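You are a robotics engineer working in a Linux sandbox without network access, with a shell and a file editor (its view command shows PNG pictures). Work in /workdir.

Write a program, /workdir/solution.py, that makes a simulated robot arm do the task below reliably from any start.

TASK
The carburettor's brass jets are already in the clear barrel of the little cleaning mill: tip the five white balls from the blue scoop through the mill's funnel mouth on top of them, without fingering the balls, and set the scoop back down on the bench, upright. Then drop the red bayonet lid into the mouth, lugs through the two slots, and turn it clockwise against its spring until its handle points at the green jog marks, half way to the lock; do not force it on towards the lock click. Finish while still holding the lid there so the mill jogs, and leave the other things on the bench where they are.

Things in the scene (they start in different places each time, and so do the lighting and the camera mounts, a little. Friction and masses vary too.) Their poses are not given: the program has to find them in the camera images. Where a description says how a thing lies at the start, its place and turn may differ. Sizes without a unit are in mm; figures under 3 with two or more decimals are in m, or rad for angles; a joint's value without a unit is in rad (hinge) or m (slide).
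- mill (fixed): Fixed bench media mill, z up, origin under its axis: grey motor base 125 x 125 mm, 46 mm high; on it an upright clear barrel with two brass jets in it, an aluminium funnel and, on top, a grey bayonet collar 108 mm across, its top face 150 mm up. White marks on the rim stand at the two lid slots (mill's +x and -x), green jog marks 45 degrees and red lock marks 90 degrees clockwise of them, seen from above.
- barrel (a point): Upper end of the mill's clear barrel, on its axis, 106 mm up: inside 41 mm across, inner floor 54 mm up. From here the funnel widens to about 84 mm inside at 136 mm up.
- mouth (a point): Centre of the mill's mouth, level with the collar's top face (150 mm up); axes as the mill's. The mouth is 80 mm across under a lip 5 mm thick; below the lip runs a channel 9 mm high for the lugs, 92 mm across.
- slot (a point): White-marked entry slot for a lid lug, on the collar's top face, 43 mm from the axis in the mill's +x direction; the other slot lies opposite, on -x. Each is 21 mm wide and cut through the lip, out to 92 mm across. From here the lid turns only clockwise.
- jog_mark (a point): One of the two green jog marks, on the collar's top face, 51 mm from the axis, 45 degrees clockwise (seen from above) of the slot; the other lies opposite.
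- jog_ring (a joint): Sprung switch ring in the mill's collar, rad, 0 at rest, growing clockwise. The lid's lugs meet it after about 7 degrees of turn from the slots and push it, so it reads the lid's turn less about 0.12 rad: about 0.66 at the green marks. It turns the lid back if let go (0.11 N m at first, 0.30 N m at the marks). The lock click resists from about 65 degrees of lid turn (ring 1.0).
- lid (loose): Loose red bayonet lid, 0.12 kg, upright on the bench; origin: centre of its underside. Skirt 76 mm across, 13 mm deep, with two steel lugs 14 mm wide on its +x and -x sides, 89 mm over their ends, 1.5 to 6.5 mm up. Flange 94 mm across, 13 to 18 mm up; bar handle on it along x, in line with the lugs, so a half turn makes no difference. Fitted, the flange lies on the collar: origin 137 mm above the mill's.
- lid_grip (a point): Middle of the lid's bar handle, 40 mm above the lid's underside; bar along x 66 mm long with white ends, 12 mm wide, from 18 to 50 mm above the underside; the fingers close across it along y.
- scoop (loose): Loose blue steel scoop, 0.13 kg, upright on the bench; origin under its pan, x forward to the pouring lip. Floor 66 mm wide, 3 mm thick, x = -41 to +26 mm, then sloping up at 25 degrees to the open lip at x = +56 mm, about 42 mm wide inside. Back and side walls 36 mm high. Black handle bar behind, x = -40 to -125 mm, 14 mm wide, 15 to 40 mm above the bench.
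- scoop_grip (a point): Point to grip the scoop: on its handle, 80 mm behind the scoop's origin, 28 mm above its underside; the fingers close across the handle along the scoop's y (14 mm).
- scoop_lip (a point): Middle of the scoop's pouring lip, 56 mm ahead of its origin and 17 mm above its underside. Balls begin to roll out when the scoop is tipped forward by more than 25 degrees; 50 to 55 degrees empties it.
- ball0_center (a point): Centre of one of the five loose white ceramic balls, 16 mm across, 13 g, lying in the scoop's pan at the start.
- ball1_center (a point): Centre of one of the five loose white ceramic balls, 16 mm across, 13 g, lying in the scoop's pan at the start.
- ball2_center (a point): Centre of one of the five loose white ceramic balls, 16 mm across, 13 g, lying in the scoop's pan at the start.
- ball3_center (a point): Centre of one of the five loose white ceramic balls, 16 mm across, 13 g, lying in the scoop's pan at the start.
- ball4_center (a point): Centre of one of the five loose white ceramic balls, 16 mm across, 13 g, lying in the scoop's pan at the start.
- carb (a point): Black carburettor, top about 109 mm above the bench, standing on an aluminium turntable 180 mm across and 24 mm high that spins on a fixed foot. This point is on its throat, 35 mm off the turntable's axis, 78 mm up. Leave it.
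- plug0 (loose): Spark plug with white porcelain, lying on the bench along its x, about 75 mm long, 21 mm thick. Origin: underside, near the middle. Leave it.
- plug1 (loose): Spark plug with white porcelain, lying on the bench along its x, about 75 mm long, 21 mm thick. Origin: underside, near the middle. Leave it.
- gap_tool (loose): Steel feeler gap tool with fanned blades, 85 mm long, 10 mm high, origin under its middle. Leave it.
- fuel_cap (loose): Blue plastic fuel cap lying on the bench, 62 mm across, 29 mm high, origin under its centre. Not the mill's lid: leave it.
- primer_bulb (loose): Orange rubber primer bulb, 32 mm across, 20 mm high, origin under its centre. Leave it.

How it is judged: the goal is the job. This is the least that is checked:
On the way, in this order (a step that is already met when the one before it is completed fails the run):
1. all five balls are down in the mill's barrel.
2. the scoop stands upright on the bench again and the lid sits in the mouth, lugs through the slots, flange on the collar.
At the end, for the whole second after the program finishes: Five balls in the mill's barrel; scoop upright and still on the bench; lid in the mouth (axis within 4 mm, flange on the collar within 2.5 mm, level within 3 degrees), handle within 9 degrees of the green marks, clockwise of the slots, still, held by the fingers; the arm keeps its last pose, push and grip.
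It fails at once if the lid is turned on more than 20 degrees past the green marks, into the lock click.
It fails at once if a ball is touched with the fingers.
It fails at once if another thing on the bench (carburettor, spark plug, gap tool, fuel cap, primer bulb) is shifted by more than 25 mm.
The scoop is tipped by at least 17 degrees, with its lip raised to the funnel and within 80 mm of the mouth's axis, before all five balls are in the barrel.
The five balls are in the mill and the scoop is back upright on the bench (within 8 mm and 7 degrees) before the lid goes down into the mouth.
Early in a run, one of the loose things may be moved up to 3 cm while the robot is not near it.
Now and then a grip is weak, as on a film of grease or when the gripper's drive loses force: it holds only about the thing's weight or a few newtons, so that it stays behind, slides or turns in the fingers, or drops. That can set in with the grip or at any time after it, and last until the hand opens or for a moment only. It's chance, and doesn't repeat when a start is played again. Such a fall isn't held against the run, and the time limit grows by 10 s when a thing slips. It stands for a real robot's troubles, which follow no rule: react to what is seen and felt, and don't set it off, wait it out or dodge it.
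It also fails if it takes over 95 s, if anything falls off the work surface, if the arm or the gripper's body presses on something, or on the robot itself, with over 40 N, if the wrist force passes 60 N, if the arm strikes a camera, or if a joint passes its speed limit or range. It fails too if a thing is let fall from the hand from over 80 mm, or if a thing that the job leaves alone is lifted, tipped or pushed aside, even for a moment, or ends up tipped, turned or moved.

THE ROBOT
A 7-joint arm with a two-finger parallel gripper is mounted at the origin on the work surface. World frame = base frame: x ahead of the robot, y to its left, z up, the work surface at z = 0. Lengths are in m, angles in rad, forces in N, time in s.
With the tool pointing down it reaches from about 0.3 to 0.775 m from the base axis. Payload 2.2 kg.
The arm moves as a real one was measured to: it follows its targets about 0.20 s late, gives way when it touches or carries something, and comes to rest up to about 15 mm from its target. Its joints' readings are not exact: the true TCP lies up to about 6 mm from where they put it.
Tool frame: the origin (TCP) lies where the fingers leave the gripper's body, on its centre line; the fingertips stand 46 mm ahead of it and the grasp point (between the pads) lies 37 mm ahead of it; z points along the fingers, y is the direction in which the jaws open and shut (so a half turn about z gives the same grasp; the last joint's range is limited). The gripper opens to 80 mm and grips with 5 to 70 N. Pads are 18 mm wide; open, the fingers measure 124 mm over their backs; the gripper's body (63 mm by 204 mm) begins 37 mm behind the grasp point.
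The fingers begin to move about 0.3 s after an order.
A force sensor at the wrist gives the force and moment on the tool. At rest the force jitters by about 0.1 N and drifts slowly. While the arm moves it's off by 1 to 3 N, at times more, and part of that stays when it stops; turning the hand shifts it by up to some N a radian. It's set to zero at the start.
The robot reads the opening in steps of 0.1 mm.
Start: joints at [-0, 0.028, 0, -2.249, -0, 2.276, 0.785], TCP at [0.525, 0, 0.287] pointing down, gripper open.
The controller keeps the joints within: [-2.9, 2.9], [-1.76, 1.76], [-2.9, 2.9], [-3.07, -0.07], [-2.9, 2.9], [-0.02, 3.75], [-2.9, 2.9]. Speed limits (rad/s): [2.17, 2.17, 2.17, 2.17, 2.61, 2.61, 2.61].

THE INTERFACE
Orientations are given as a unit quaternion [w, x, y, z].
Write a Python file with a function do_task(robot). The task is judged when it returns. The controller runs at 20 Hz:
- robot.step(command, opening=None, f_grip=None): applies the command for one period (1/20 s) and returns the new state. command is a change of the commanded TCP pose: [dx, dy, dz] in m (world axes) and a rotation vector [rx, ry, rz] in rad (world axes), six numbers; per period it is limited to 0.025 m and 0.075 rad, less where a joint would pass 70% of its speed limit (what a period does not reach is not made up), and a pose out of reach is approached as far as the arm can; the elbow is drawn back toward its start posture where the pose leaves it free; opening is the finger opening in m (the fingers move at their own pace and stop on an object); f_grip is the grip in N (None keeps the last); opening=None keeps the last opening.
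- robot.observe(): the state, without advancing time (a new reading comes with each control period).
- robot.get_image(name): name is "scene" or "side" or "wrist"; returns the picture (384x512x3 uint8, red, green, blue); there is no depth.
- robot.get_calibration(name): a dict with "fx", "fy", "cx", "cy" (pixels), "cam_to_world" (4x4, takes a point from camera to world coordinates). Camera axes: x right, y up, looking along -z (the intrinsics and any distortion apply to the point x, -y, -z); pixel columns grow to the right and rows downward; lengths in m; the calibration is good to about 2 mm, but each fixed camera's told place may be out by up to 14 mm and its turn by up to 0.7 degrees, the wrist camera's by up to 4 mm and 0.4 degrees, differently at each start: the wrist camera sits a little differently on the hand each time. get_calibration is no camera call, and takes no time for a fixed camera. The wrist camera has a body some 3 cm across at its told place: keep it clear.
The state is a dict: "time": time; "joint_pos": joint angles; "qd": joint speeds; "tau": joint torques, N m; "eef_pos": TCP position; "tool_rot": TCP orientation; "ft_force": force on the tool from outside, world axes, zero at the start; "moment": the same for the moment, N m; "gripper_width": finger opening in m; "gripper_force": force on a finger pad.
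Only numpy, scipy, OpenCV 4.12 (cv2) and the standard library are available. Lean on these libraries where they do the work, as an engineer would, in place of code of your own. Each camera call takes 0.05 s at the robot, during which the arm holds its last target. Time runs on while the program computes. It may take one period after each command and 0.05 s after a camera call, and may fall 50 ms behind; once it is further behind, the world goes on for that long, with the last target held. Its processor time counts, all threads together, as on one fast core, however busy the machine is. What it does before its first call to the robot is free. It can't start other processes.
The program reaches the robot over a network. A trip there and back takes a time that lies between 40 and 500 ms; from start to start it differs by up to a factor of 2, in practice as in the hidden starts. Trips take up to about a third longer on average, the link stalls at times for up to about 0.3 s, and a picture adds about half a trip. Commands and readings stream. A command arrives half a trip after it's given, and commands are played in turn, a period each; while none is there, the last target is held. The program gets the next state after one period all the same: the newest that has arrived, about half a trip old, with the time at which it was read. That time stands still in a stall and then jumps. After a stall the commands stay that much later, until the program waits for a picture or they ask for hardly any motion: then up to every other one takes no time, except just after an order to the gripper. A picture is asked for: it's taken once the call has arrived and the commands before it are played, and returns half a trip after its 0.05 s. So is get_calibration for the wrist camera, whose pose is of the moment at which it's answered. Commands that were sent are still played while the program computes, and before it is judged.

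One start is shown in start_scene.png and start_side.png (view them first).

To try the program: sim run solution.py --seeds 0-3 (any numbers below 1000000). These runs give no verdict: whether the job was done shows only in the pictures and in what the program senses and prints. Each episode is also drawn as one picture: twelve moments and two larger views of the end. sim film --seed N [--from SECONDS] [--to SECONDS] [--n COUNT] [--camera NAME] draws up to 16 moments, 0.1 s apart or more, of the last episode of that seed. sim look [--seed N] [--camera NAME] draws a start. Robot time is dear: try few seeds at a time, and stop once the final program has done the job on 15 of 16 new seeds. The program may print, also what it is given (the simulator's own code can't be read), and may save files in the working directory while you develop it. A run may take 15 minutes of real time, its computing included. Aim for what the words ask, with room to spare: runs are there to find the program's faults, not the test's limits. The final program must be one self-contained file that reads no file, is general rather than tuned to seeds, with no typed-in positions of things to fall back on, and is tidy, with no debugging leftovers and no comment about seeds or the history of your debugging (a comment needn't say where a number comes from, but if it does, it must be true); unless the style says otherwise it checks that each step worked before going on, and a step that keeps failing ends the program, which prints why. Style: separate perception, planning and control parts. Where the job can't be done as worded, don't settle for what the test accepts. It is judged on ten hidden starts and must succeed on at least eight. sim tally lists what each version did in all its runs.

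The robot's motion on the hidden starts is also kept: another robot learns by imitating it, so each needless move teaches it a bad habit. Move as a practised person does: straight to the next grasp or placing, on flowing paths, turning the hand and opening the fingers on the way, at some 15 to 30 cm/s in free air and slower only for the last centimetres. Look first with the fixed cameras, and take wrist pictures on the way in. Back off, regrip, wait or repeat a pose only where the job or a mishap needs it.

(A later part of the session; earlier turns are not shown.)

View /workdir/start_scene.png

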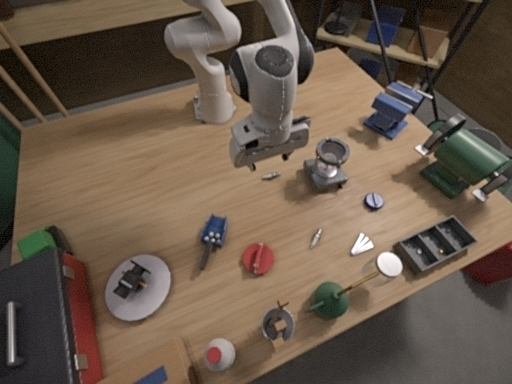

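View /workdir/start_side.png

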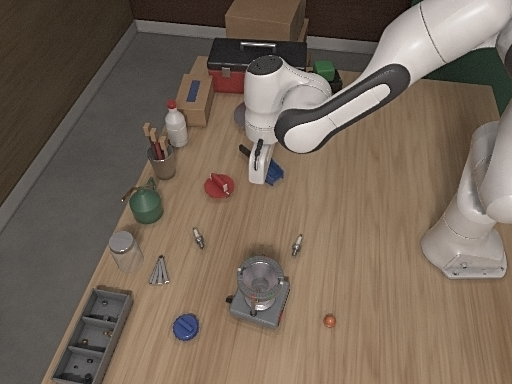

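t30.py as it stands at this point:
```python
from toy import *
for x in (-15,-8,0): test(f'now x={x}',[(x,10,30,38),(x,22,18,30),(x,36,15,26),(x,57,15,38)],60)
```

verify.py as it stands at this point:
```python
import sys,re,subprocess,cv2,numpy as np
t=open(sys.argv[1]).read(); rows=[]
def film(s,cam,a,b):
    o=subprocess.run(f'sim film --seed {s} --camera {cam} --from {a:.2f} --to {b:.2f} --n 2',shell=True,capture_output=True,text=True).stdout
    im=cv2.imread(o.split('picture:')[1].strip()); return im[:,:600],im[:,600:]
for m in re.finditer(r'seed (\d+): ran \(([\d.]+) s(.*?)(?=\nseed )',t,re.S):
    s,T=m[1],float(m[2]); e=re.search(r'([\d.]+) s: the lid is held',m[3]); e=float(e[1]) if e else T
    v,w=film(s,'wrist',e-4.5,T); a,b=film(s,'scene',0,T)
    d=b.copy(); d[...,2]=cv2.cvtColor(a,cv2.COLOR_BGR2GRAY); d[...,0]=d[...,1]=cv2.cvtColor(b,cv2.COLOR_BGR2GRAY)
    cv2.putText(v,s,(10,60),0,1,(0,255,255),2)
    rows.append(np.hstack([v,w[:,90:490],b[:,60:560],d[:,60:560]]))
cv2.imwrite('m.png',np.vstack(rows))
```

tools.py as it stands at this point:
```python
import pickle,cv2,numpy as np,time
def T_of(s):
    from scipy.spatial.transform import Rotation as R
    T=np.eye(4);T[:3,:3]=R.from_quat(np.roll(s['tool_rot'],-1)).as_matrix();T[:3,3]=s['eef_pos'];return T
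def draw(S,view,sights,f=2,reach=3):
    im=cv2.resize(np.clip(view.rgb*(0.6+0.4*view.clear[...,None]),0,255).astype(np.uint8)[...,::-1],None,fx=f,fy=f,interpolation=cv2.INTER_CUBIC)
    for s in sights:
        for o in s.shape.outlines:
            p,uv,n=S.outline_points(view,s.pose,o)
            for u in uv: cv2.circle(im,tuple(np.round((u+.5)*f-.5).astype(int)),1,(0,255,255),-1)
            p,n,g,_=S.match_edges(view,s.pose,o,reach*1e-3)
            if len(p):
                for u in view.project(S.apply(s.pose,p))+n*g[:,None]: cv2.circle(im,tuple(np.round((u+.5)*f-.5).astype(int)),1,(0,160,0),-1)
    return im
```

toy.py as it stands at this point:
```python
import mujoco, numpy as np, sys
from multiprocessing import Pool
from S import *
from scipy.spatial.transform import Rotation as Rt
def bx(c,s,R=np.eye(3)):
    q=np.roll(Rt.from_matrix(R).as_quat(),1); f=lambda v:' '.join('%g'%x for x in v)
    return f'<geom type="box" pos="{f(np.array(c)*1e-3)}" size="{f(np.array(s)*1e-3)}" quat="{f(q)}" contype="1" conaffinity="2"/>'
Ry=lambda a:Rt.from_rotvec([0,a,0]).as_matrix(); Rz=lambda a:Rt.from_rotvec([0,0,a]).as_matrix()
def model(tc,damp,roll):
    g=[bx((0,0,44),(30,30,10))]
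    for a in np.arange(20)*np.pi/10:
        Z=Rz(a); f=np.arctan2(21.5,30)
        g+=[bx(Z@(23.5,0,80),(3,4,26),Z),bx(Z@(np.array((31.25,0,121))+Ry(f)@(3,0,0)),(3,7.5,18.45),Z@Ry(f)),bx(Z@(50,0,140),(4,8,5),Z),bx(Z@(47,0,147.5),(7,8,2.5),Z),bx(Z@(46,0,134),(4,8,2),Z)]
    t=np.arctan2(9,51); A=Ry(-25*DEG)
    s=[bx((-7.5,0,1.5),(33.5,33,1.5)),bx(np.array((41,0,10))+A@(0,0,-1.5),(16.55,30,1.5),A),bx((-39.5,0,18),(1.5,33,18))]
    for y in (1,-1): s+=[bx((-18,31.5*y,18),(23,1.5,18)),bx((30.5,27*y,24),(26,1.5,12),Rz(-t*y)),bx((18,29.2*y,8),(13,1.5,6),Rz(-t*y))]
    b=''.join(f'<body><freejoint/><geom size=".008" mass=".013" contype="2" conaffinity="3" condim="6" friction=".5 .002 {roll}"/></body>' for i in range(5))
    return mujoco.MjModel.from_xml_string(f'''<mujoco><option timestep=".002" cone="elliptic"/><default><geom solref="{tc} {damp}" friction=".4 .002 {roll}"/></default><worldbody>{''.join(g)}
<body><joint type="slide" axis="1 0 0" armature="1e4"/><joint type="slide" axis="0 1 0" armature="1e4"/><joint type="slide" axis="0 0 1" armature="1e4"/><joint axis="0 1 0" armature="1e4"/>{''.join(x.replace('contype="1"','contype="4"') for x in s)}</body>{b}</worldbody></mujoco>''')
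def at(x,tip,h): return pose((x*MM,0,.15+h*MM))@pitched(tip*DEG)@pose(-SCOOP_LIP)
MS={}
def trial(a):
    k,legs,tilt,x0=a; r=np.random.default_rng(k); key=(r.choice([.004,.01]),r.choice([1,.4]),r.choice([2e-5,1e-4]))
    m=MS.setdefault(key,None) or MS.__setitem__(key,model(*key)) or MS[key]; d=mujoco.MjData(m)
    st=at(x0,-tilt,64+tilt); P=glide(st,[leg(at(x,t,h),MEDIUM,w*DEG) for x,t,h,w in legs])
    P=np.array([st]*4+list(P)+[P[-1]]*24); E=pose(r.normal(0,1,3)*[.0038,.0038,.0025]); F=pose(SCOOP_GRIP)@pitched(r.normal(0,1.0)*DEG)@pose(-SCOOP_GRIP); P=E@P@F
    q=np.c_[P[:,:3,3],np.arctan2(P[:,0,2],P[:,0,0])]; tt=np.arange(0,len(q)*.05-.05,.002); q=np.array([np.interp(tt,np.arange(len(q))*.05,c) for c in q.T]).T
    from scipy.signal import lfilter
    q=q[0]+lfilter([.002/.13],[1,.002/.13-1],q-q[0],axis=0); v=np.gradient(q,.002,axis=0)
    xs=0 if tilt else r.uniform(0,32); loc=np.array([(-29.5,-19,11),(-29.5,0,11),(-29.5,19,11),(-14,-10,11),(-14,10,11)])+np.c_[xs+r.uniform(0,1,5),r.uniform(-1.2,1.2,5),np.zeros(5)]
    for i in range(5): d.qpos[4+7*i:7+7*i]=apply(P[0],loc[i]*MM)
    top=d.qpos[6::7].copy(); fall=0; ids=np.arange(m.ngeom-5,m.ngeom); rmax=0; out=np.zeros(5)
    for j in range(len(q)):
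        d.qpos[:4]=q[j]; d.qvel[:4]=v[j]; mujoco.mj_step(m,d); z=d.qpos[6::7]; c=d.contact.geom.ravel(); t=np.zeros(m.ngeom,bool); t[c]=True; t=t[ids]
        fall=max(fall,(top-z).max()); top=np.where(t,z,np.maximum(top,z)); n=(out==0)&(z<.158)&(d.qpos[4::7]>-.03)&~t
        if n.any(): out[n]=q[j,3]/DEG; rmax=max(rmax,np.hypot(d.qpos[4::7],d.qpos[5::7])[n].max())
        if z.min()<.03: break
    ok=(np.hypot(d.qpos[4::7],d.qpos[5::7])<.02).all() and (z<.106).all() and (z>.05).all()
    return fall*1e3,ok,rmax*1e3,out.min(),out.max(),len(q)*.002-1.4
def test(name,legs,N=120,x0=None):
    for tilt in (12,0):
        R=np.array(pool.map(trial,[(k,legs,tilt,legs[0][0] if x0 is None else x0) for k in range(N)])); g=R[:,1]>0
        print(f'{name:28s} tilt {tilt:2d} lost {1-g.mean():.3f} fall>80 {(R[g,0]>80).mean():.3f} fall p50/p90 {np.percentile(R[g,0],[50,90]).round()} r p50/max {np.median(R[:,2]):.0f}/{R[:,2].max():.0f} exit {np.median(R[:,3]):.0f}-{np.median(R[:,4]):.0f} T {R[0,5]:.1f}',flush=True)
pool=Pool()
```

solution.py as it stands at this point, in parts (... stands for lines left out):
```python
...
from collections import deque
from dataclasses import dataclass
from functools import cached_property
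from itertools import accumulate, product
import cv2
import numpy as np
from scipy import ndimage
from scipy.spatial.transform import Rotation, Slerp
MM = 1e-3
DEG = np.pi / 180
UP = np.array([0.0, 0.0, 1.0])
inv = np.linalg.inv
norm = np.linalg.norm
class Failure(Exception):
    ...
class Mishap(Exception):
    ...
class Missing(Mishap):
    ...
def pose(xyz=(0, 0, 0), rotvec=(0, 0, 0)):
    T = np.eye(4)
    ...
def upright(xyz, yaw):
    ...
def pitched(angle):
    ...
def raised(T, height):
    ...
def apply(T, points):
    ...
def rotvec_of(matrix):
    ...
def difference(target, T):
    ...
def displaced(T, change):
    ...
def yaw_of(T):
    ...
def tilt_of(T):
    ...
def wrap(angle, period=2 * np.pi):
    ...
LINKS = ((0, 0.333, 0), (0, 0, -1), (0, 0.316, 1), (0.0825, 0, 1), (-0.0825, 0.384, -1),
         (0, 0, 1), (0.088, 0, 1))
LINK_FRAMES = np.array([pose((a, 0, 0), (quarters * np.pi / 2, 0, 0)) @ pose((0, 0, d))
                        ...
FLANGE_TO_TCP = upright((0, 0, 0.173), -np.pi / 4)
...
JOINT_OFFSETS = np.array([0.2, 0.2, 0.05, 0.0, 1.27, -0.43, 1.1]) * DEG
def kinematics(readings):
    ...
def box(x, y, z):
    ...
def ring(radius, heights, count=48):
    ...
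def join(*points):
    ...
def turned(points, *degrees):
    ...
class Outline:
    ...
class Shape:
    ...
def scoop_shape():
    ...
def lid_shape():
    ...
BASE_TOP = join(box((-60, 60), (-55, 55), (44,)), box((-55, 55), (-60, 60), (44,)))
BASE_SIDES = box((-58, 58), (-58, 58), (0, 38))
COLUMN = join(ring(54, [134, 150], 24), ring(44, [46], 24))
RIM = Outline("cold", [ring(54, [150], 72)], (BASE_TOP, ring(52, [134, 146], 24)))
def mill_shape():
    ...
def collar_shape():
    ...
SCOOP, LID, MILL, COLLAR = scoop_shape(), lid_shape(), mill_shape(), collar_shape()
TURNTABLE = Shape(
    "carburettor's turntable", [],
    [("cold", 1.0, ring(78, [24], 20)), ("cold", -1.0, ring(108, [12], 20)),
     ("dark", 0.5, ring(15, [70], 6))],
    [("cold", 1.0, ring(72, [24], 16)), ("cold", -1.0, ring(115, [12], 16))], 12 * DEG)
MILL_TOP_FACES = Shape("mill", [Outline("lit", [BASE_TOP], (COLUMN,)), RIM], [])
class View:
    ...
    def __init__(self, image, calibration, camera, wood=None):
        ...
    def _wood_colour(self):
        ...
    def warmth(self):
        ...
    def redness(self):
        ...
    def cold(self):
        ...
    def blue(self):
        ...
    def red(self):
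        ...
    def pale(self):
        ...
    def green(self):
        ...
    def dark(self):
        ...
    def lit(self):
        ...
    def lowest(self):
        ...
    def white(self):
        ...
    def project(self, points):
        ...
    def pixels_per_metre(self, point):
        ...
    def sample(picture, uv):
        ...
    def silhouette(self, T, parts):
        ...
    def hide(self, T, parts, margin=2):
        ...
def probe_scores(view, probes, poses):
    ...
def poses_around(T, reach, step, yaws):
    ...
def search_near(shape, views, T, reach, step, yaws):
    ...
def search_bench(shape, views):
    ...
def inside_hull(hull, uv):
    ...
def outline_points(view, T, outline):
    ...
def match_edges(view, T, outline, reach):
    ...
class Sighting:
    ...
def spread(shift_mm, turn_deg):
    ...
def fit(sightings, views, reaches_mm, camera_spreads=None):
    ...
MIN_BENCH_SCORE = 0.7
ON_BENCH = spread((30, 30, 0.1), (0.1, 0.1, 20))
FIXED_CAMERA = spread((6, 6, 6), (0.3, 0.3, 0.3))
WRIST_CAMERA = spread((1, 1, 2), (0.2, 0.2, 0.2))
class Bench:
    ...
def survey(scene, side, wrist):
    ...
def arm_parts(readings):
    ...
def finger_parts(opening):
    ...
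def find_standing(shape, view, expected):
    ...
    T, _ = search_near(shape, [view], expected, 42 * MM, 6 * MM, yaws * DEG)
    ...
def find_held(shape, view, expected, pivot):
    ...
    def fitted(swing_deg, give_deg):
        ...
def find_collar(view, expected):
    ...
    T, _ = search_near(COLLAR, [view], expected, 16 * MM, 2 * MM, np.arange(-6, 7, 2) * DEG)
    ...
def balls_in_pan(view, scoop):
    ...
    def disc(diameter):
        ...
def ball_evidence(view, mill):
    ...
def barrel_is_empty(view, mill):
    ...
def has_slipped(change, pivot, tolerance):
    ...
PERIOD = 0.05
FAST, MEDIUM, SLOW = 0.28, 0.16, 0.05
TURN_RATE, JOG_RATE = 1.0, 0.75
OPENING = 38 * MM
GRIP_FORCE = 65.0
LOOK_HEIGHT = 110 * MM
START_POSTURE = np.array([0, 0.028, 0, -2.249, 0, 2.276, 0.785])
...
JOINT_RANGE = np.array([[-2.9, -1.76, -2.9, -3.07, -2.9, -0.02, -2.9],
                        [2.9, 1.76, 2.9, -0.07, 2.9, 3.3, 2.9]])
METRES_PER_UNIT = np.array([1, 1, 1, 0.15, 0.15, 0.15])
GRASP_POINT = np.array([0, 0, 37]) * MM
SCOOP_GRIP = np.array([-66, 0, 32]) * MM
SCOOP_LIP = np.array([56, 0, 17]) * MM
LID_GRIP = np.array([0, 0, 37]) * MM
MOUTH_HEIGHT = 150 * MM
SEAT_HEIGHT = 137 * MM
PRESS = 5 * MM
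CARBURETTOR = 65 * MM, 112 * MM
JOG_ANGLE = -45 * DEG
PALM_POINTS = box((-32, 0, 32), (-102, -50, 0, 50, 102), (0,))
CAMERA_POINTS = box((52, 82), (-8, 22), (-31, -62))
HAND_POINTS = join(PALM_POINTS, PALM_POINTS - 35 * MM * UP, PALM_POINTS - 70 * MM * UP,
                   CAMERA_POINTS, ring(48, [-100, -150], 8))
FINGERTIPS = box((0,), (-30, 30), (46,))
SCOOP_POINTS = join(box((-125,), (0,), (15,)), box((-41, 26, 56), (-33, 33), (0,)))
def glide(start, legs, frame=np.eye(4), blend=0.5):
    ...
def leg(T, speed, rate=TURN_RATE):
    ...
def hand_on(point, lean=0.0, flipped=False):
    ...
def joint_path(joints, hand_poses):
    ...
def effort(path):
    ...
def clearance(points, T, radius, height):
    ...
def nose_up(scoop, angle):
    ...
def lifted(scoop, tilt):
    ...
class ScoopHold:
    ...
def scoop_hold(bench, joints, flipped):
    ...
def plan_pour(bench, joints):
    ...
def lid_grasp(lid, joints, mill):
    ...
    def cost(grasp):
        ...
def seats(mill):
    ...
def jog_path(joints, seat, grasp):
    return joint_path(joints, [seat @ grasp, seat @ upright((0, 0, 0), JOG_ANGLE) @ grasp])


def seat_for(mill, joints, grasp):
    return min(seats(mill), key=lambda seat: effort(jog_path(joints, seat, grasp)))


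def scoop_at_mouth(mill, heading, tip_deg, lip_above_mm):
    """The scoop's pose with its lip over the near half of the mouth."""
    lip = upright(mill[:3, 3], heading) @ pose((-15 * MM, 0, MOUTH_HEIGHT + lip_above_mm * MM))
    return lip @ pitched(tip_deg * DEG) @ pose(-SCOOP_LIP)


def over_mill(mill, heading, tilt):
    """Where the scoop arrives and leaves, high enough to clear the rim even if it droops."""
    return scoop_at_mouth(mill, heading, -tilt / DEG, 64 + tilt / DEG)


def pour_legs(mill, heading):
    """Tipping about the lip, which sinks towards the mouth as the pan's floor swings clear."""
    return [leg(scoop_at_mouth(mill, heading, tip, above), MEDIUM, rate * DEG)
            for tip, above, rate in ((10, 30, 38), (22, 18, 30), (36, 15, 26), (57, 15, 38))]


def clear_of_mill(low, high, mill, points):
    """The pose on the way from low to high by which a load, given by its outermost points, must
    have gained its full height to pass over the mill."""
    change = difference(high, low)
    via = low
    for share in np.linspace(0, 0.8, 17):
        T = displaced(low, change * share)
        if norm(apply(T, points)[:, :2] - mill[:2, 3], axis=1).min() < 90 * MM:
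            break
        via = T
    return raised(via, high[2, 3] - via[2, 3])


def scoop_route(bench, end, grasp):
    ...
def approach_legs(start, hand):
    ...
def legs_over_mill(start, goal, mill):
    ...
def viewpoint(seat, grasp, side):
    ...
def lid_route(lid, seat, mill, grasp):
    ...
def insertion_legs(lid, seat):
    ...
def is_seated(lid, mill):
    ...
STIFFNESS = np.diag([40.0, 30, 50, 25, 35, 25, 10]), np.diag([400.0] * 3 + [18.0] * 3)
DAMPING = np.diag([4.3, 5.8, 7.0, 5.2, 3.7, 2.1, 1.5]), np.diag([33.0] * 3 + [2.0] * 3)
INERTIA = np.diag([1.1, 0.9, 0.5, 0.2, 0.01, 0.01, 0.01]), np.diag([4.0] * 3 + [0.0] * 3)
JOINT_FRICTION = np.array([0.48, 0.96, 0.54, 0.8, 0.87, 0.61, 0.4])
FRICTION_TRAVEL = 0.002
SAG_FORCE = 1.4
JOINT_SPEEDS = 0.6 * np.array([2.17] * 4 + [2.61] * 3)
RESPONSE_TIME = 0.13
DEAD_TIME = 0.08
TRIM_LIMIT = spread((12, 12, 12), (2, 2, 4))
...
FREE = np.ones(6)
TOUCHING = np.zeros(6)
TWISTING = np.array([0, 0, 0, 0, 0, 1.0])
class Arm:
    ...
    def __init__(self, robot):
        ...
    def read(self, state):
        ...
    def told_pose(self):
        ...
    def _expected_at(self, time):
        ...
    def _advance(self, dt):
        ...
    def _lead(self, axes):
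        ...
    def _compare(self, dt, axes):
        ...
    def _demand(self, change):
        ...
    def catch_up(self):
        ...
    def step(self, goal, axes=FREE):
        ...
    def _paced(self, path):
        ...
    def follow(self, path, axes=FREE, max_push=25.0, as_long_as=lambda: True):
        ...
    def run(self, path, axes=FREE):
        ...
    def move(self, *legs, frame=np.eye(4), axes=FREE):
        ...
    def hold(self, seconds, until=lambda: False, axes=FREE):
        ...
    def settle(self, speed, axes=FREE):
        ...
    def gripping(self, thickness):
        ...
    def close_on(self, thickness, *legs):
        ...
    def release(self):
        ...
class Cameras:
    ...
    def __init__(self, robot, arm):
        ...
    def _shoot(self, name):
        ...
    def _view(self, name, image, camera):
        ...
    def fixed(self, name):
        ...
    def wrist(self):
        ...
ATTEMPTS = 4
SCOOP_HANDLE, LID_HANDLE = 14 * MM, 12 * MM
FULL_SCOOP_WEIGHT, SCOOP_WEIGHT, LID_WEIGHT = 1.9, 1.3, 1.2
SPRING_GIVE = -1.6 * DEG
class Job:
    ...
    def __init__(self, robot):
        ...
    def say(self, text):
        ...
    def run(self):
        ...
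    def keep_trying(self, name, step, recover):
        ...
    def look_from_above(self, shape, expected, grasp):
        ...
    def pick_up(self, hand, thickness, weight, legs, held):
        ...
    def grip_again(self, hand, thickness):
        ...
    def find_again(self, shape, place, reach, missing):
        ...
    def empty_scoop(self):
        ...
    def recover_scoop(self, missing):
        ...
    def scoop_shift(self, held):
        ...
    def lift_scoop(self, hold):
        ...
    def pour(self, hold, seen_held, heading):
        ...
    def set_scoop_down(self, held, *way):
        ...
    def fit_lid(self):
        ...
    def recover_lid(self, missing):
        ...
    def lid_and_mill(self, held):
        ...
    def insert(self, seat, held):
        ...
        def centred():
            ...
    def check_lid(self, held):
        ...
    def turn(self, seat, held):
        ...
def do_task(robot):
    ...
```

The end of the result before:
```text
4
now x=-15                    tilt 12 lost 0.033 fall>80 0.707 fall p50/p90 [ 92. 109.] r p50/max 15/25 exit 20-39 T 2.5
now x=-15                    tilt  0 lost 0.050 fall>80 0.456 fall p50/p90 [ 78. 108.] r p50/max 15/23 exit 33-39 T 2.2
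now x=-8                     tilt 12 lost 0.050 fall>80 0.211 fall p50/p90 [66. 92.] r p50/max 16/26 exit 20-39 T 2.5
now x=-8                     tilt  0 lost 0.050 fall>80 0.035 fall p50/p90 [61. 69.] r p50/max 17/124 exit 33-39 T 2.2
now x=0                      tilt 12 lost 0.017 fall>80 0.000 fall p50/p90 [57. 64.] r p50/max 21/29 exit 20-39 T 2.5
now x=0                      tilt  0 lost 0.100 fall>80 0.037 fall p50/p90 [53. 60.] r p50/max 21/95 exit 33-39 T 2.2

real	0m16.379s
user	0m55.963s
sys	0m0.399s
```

```bash
cd /workdir && python3 - <<'P'
s=open('toy.py').read()
s=s.replace("len(q)*.002-1.4\n","len(q)*.002-1.4,(0 if ok else 1 if (z.min()<.05 or np.hypot(d.qpos[4::7],d.qpos[5::7]).max()>.043 and z.max()<.165) else 2 if z.max()<.155 else 3),key[1]\n")
s=s.replace("lost {1-g.mean():.3f}","out/funnel/scoop {[int((R[:,6]==i).sum()) for i in (1,2,3)]} (bouncy out {int(((R[:,6]==1)&(R[:,7]<1)).sum())})")
open('toy.py','w').write(s)
P
cat > t30.py <<'P'
from toy import *
for x in (-15,-5,0,5): test(f'now x={x}',[(x,10,30,38),(x,22,18,30),(x,36,15,26),(x,57,15,38)],200)
for x in (-5,0,5): test(f'slow-level x={x}',[(x,2,38,38),(x,8,26,12),(x,22,15,30),(x,36,11,26),(x,57,11,38)],200)
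P
time python3 t30.py
```

```text
now x=-15                    tilt 12 out/funnel/scoop [10, 0, 0] (bouncy out 10) fall>80 0.721 fall p50/p90 [ 94. 113.] r p50/max 15/39 exit 20-38 T 2.5
now x=-15                    tilt  0 out/funnel/scoop [9, 1, 1] (bouncy out 9) fall>80 0.481 fall p50/p90 [ 79. 109.] r p50/max 15/206 exit 33-39 T 2.2
now x=-5                     tilt 12 out/funnel/scoop [11, 0, 1] (bouncy out 11) fall>80 0.059 fall p50/p90 [63. 73.] r p50/max 18/26 exit 20-38 T 2.5
now x=-5                     tilt  0 out/funnel/scoop [8, 1, 1] (bouncy out 8) fall>80 0.000 fall p50/p90 [59. 66.] r p50/max 18/27 exit 33-39 T 2.2
now x=0                      tilt 12 out/funnel/scoop [8, 0, 0] (bouncy out 8) fall>80 0.000 fall p50/p90 [57. 64.] r p50/max 21/93 exit 20-38 T 2.5
now x=0                      tilt  0 out/funnel/scoop [11, 1, 1] (bouncy out 11) fall>80 0.011 fall p50/p90 [55. 61.] r p50/max 21/95 exit 33-39 T 2.2
now x=5                      tilt 12 out/funnel/scoop [9, 0, 0] (bouncy out 9) fall>80 0.010 fall p50/p90 [54. 62.] r p50/max 25/35 exit 20-38 T 2.5
now x=5                      tilt  0 out/funnel/scoop [9, 1, 1] (bouncy out 9) fall>80 0.005 fall p50/p90 [52. 60.] r p50/max 24/47 exit 33-39 T 2.2
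slow-level x=-5              tilt 12 out/funnel/scoop [10, 0, 0] (bouncy out 10) fall>80 0.000 fall p50/p90 [54. 61.] r p50/max 17/107 exit 35-40 T 2.9
slow-level x=-5              tilt  0 out/funnel/scoop [3, 0, 0] (bouncy out 3) fall>80 0.010 fall p50/p90 [54. 61.] r p50/max 17/87 exit 33-39 T 2.7
slow-level x=0               tilt 12 out/funnel/scoop [6, 0, 1] (bouncy out 6) fall>80 0.000 fall p50/p90 [50. 56.] r p50/max 19/34 exit 35-40 T 2.9
slow-level x=0               tilt  0 out/funnel/scoop [5, 0, 0] (bouncy out 5) fall>80 0.000 fall p50/p90 [51. 59.] r p50/max 19/50 exit 33-39 T 2.7
slow-level x=5               tilt 12 out/funnel/scoop [7, 0, 0] (bouncy out 7) fall>80 0.000 fall p50/p90 [48. 59.] r p50/max 23/34 exit 35-40 T 2.9
slow-level x=5               tilt  0 out/funnel/scoop [6, 0, 0] (bouncy out 6) fall>80 0.005 fall p50/p90 [49. 58.] r p50/max 23/36 exit 33-39 T 2.7

real	1m56.737s
user	7m11.689s
sys	0m0.360s
```

```bash
cd /workdir && sed -i 's/r.choice(\[1,.4\])/r.choice([1,.7])/' toy.py && cat > t30.py <<'P'
from toy import *
x=-15; test(f'now x={x}',[(x,10,30,38),(x,22,18,30),(x,36,15,26),(x,57,15,38)],200)
for x in (-3,): test(f'now x={x}',[(x,10,30,38),(x,22,18,30),(x,36,15,26),(x,57,15,38)],400)
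for x in (-5,-2): test(f'slow-level x={x}',[(x,2,40,42),(x,8,28,15),(x,22,17,32),(x,36,14,30),(x,55,14,38)],400)
P
time python3 t30.py
```

```text
now x=-15                    tilt 12 out/funnel/scoop [0, 0, 2] (bouncy out 0) fall>80 0.717 fall p50/p90 [ 96. 113.] r p50/max 15/22 exit 20-38 T 2.5
now x=-15                    tilt  0 out/funnel/scoop [0, 0, 1] (bouncy out 0) fall>80 0.508 fall p50/p90 [ 81. 106.] r p50/max 15/25 exit 33-39 T 2.2
now x=-3                     tilt 12 out/funnel/scoop [0, 0, 3] (bouncy out 0) fall>80 0.023 fall p50/p90 [60. 67.] r p50/max 18/29 exit 20-38 T 2.5
now x=-3                     tilt  0 out/funnel/scoop [0, 0, 6] (bouncy out 0) fall>80 0.000 fall p50/p90 [57. 64.] r p50/max 18/29 exit 33-39 T 2.2
slow-level x=-5              tilt 12 out/funnel/scoop [0, 0, 2] (bouncy out 0) fall>80 0.013 fall p50/p90 [57. 63.] r p50/max 17/27 exit 35-41 T 2.6
slow-level x=-5              tilt  0 out/funnel/scoop [0, 0, 5] (bouncy out 0) fall>80 0.010 fall p50/p90 [55. 62.] r p50/max 17/27 exit 35-41 T 2.4
slow-level x=-2              tilt 12 out/funnel/scoop [0, 0, 3] (bouncy out 0) fall>80 0.000 fall p50/p90 [55. 60.] r p50/max 19/29 exit 35-41 T 2.6
slow-level x=-2              tilt  0 out/funnel/scoop [0, 0, 5] (bouncy out 0) fall>80 0.008 fall p50/p90 [53. 59.] r p50/max 19/29 exit 35-41 T 2.4

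real	1m58.214s
user	7m28.297s
sys	0m0.345s
```

```bash
cd /workdir && python3 - <<'P'
s=open('part2.py').read()
old=s[s.index('def scoop_at_mouth'):s.index('    return lip @ pitched')]
new='''def scoop_at_mouth(mill, heading, tip_deg, lip_above_mm):
    """The scoop's pose with its lip over the middle of the mouth, from where the balls land on the
    funnel's far wall instead of dropping the whole depth of the barrel."""
    lip = upright(mill[:3, 3], heading) @ pose((-3 * MM, 0, MOUTH_HEIGHT + lip_above_mm * MM))
'''
s=s.replace(old,new)
old=s[s.index('def pour_legs'):s.index('def clear_of_mill')]
new='''def pour_legs(mill, heading):
    """Tipping about the lip, which sinks towards the mouth as the pan's floor swings clear. It is
    slow just past level, so that the balls gather at the slope instead of running over it."""
    stages = (2, 40, 42), (8, 28, 15), (22, 17, 32), (36, 14, 30), (55, 14, 38)
    return [leg(scoop_at_mouth(mill, heading, tip, above), MEDIUM, rate * DEG)
            for tip, above, rate in stages]


'''
open('part2.py','w').write(s.replace(old,new))
P
python3 plan_test2.py . | head -6; cat part[0-4].py > solution.py; cp solution.py S.py; awk 'length>100' solution.py; md5sum solution.py; sim run solution.py --seeds 500-503 | tee g1.log; sim tally | tail -1; python3 verify.py g1.log
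```

View /workdir/m.png

```text
margin joint q6 speed c_scoop droop_out droop_back c_hand carb_hand carb_scoop lean flip T
0 [   0.21    1.      2.3     0.33    9.96   12.46    7.03   23.05  -14.52   61.84    0.      0.     10.55    0.37   -0.31 -177.81    0.     49.     99.      0.   -100.  ]
5 [   0.33    4.      2.39    0.36    9.96   12.46    7.03   52.3    20.35   70.07    0.      0.     11.25    0.4    -0.3  -151.24   11.9    52.95  109.      0.    -50.  ]
50 [  0.53   4.     2.72   0.45   9.96  15.92   7.03  93.05 127.18 151.14  20.     0.    12.86   0.48  -0.18   3.66 167.    64.   131.     1.    50.  ]
95 [  0.8    7.     2.97   0.65   9.96  15.92   7.03  95.37 315.61 314.37  20.     1.    14.4    0.59  -0.01 155.05 245.1   79.05 153.     1.   100.  ]
100 [  0.82   7.     3.26   0.79   9.96  15.92   7.03  96.51 383.58 384.32  20.     1.    15.6    0.61   0.04 179.54 272.    93.   164.     1.   100.  ]
e7685ade40c855fde4f9919956b022a0  solution.py
seed 500: ran (35.74 s, 0.59 s of it while the program computed)
  peaks (forces smoothed over 0.04 s; joint_speed as a share of its limit): {'wrist_N': 12.3, 'joint_speed': 0.46}
  printed:
     18.5 s: the scoop is empty and back on the bench
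     27.8 s: the lid caught on the rim
     34.3 s: the lid is held at the green marks
seed 501: ran (30.12 s, 0.38 s of it while the program computed)
  peaks (forces smoothed over 0.04 s; joint_speed as a share of its limit): {'wrist_N': 9.12, 'joint_speed': 0.51}
  printed:
     17.6 s: the scoop is empty and back on the bench
     28.8 s: the lid is held at the green marks
seed 502: ran (30.67 s, 0.48 s of it while the program computed)
  peaks (forces smoothed over 0.04 s; joint_speed as a share of its limit): {'wrist_N': 10.26, 'joint_speed': 0.41}
  printed:
     17.8 s: the scoop is empty and back on the bench
     29.3 s: the lid is held at the green marks
seed 503: ran (30.92 s, 0.52 s of it while the program computed)
  peaks (forces smoothed over 0.04 s; joint_speed as a share of its limit): {'wrist_N': 11.42, 'joint_speed': 0.41}
  printed:
     18.1 s: the scoop is empty and back on the bench
     29.5 s: the lid is held at the green marks
seed 500 drawn, picture: /workdir/pics/film_108_500.png
seed 501 drawn, picture: /workdir/pics/film_108_501.png
seed 502 drawn, picture: /workdir/pics/film_108_502.png
seed 503 drawn, picture: /workdir/pics/film_108_503.png
4 run
version 23, solution.py as it stands: 4 runs, on seeds 500-503; peak wrist force 12 N, highest fall 58 mm, largest shift of a thing to be left alone 0 mm
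```

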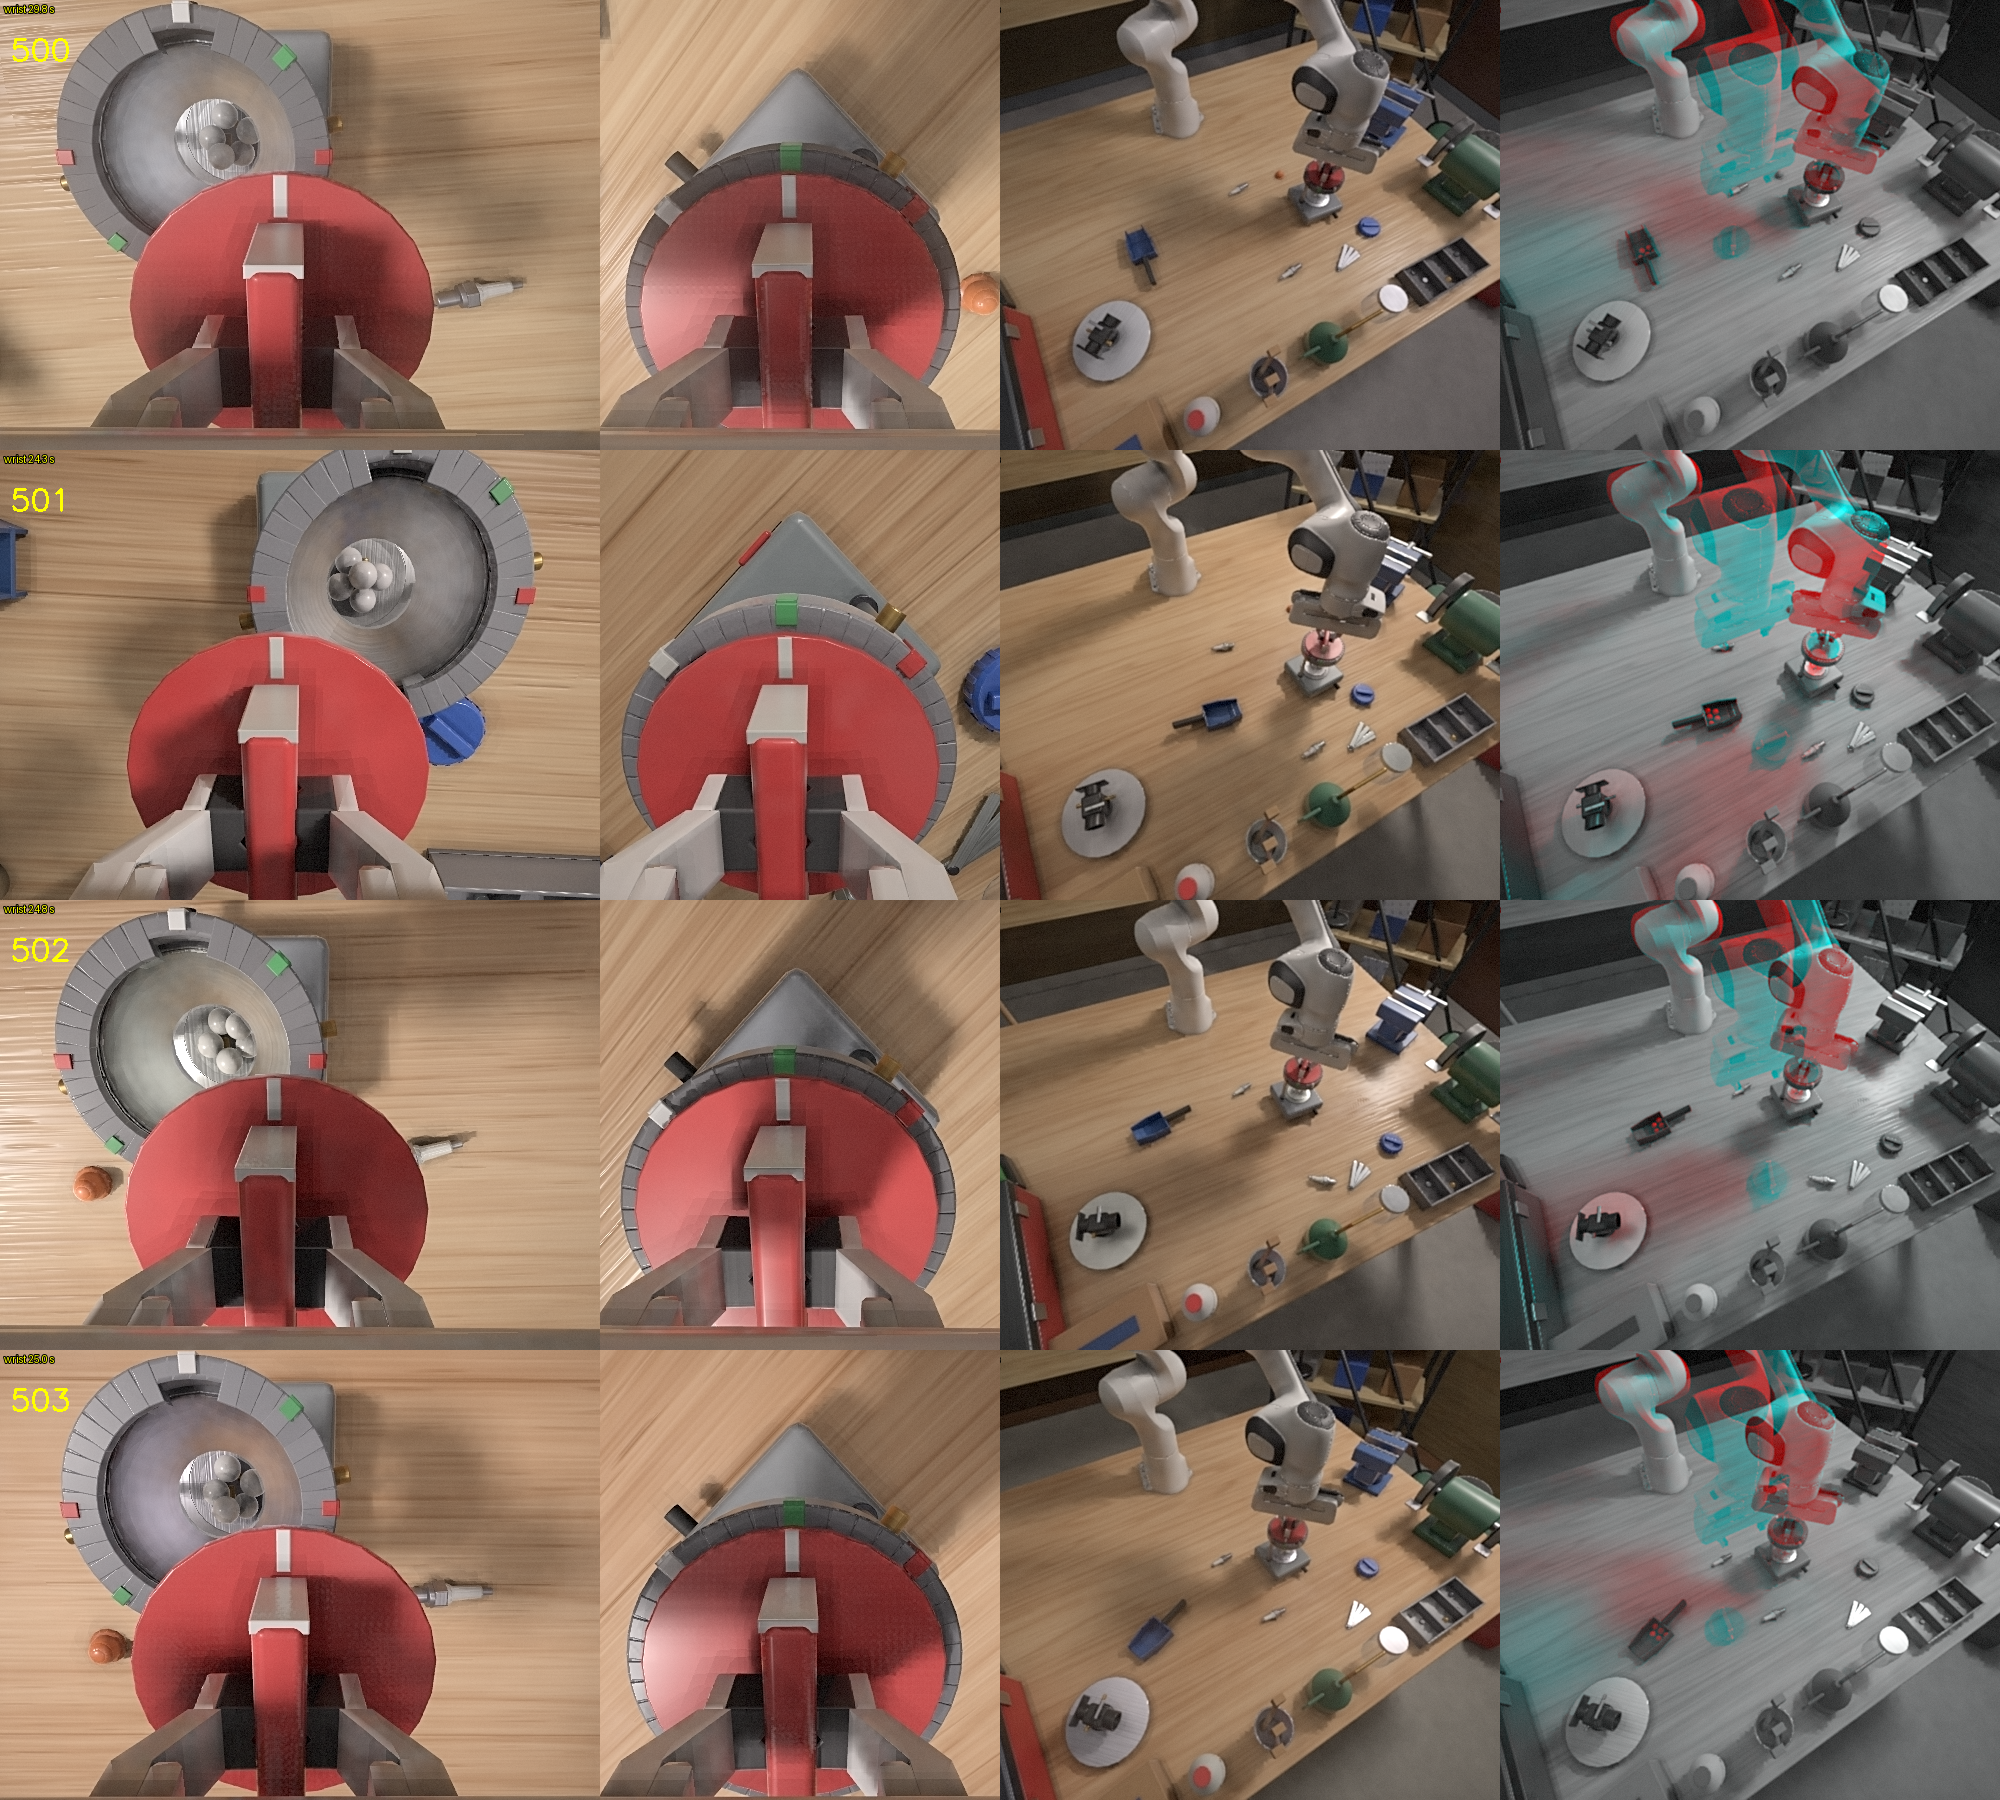

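```bash
cd /workdir && cp $(sim film --seed 500 --camera wrist --from 25.2 --to 28.2 --n 12 | cut -d' ' -f2) m1.png; a=$(sim film --seed 500 --camera wrist --from 27.6 --to 32.3 --n 2 | cut -d' ' -f2); cp $a m2.png
```

View /workdir/m1.png

View /workdir/m2.png

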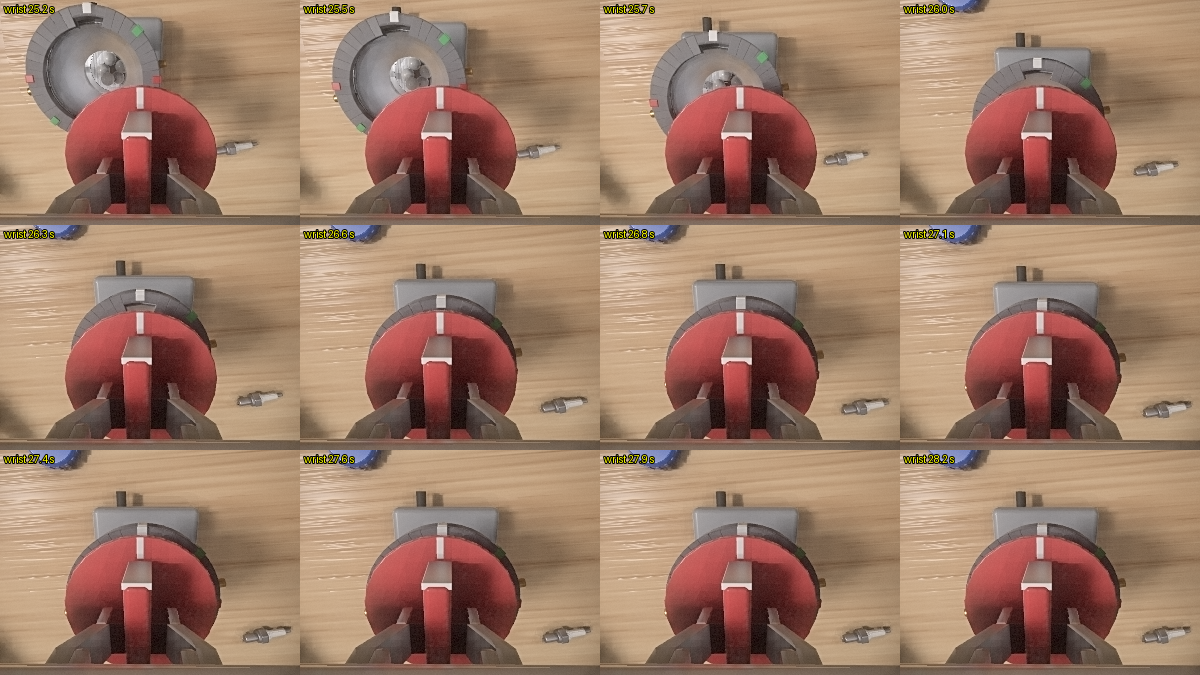

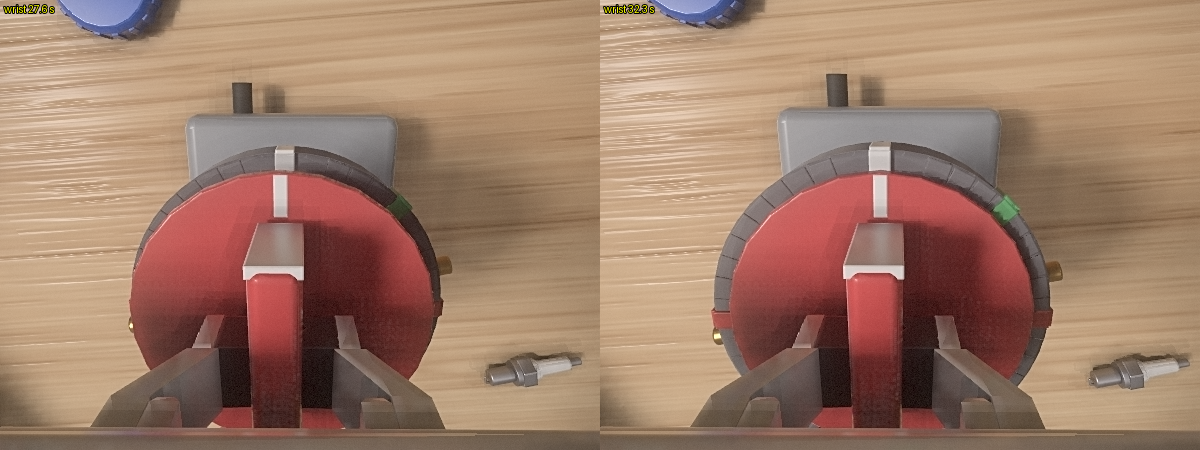

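```bash
cd /workdir && cat > t31.py <<'P'
import glob,re
from tools import *; from S import *
np.set_printoptions(precision=1,suppress=True,linewidth=220); A=[]
for k in [1,3,4,6,7,8,9,11,12,13,14,16,24,25,26,28,208,209]:
    L=pickle.load(open(f'data/run{k}.pkl','rb')); f=[f for f in L['views'] if f[1][0][0]==COLLAR.name][0]; n=L['shots'][f[0]][3]; G=L['log'][n:n+70]
    H=np.array([kinematics(g[0]['joint_pos'])[0] for g in G]); goals=np.array([g[1] for g in G]); j=np.argmax(goals[:,2,3]<goals[:,2,3].min()+.003); end=goals[j]; z0=goals[:,2,3].min()+.005
    d=end[:2,3]-H[0,:2,3]; u=d/norm(d); w=np.array([-u[1],u[0]]); r=end[:2,3]/norm(end[:2,3]); t=np.array([-r[1],r[0]])
    E=[(H[np.argmax(H[:,2,3]<z0+h*MM),:2,3]-end[:2,3])*1e3 for h in (24,18,13,9)]
    A.append([[e@u,e@w,e@r,e@t] for e in E]); print(k,'along',np.array(A[-1])[:,0],'cross',np.array(A[-1])[:,1],'radial',np.array(A[-1])[:,2],'tang',np.array(A[-1])[:,3],'u.r %.1f'%(u@r))
A=np.array(A); print(A.mean(0).T, A.std(0).T)
P
python3 t31.py
```

```text
1 along [-1.4  0.2  1.   0.7] cross [ 1.   0.1 -0.5 -0.3] radial [-1.7  0.1  1.1  0.7] tang [0.  0.2 0.2 0.2] u.r 0.8
3 along [-1.4  0.8  1.1  0.7] cross [0.7 0.8 1.  1.1] radial [-1.5  0.4  0.7  0.2] tang [0.2 1.  1.3 1.3] u.r 0.9
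4 along [-2.  -0.5  0.4 -0.1] cross [-0.6 -0.6 -0.7 -0.8] radial [-2.  -0.5  0.4 -0.1] tang [-0.6 -0.7 -0.7 -0.8] u.r 1.0
6 along [-2.1 -0.6  0.7 -0.3] cross [-1.2 -1.2 -1.  -0.6] radial [-1.9 -0.4  0.9 -0.2] tang [-1.6 -1.2 -0.9 -0.6] u.r 1.0
7 along [-2.2 -0.4  0.8  0.5] cross [-0.5 -0.9 -0.4 -0.2] radial [-2.2 -0.4  0.8  0.5] tang [-0.5 -0.9 -0.4 -0.2] u.r 1.0
8 along [-1.8 -0.3  0.7  0.2] cross [ 1.2  0.4 -0.1  0.1] radial [-2.1 -0.4  0.7  0.1] tang [0.4 0.3 0.2 0.2] u.r 0.9
9 along [-0.5  1.1  1.6  0.7] cross [ 1.1  0.6 -0.1  0.1] radial [-1.1  0.5  1.4  0.5] tang [0.6 1.1 0.9 0.5] u.r 0.8
11 along [0.5 0.7 0.4 0.4] cross [ 1.1  0.3 -0.3 -0.5] radial [-1.1 -0.4  0.2  0.5] tang [0.4 0.6 0.5 0.4] u.r -0.1
12 along [-0.2 -0.   0.   0.2] cross [ 1.7  1.   0.4 -0.1] radial [-1.6 -1.  -0.4  0. ] tang [-0.5 -0.2 -0.1  0.2] u.r -0.2
13 along [0.1 0.3 0.3 0.4] cross [1.5 0.9 0.4 0.1] radial [-1.5 -1.  -0.5 -0.2] tang [-0.4 -0.1  0.2  0.3] u.r -0.3
14 along [0.7 1.2 1.  0.9] cross [1.2 1.2 0.9 0.7] radial [-1.3 -1.7 -1.3 -1.1] tang [-0.4 -0.1  0.   0.1] u.r -0.7
16 along [-2.  -0.3  1.3  1.3] cross [0.6 0.5 0.4 0.4] radial [-2.1 -0.4  1.2  1.2] tang [0.1 0.5 0.7 0.7] u.r 1.0
24 along [1.1 1.5 1.6 1.4] cross [ 0.7  0.  -0.6 -1.1] radial [-1.2 -0.9 -0.5  0. ] tang [0.4 1.2 1.6 1.8] u.r -0.6
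25 along [-2.  -0.5  0.6  0.1] cross [ 1.5  0.6 -0.8 -1. ] radial [-2.3 -0.6  0.8  0.4] tang [ 0.9  0.5 -0.6 -0.9] u.r 1.0
26 along [-3.1 -1.  -0.4 -0.8] cross [-0.9 -1.3 -0.6 -0.2] radial [-2.1 -0.1 -0.  -0.5] tang [-2.4 -1.6 -0.7 -0.6] u.r 0.8
28 along [ 0.1  0.2 -0.2  0. ] cross [ 1.4  1.1  0.1 -0. ] radial [-1.4 -1.2 -0.1  0. ] tang [-0.2 -0.1 -0.2  0. ] u.r -0.2
208 along [-2.  -0.3  0.9  0.3] cross [ 1.4  0.9 -0.1 -0.3] radial [-2.3 -0.6  0.9  0.4] tang [ 0.7  0.7  0.2 -0.2] u.r 0.9
209 along [-1.7  0.2  1.3 -0.3] cross [-3.2 -1.7  0.1  1.3] radial [-1.8  0.2  1.3 -0.2] tang [-3.1 -1.7 -0.   1.4] u.r 1.0
[[-1.1  0.1  0.7  0.3]
 [ 0.5  0.2 -0.1 -0.1]
 [-1.7 -0.5  0.4  0.1]
 [-0.3 -0.   0.1  0.2]] [[1.2 0.7 0.5 0.5]
 [1.2 0.9 0.5 0.6]
 [0.4 0.6 0.7 0.5]
 [1.  0.9 0.7 0.7]]
```

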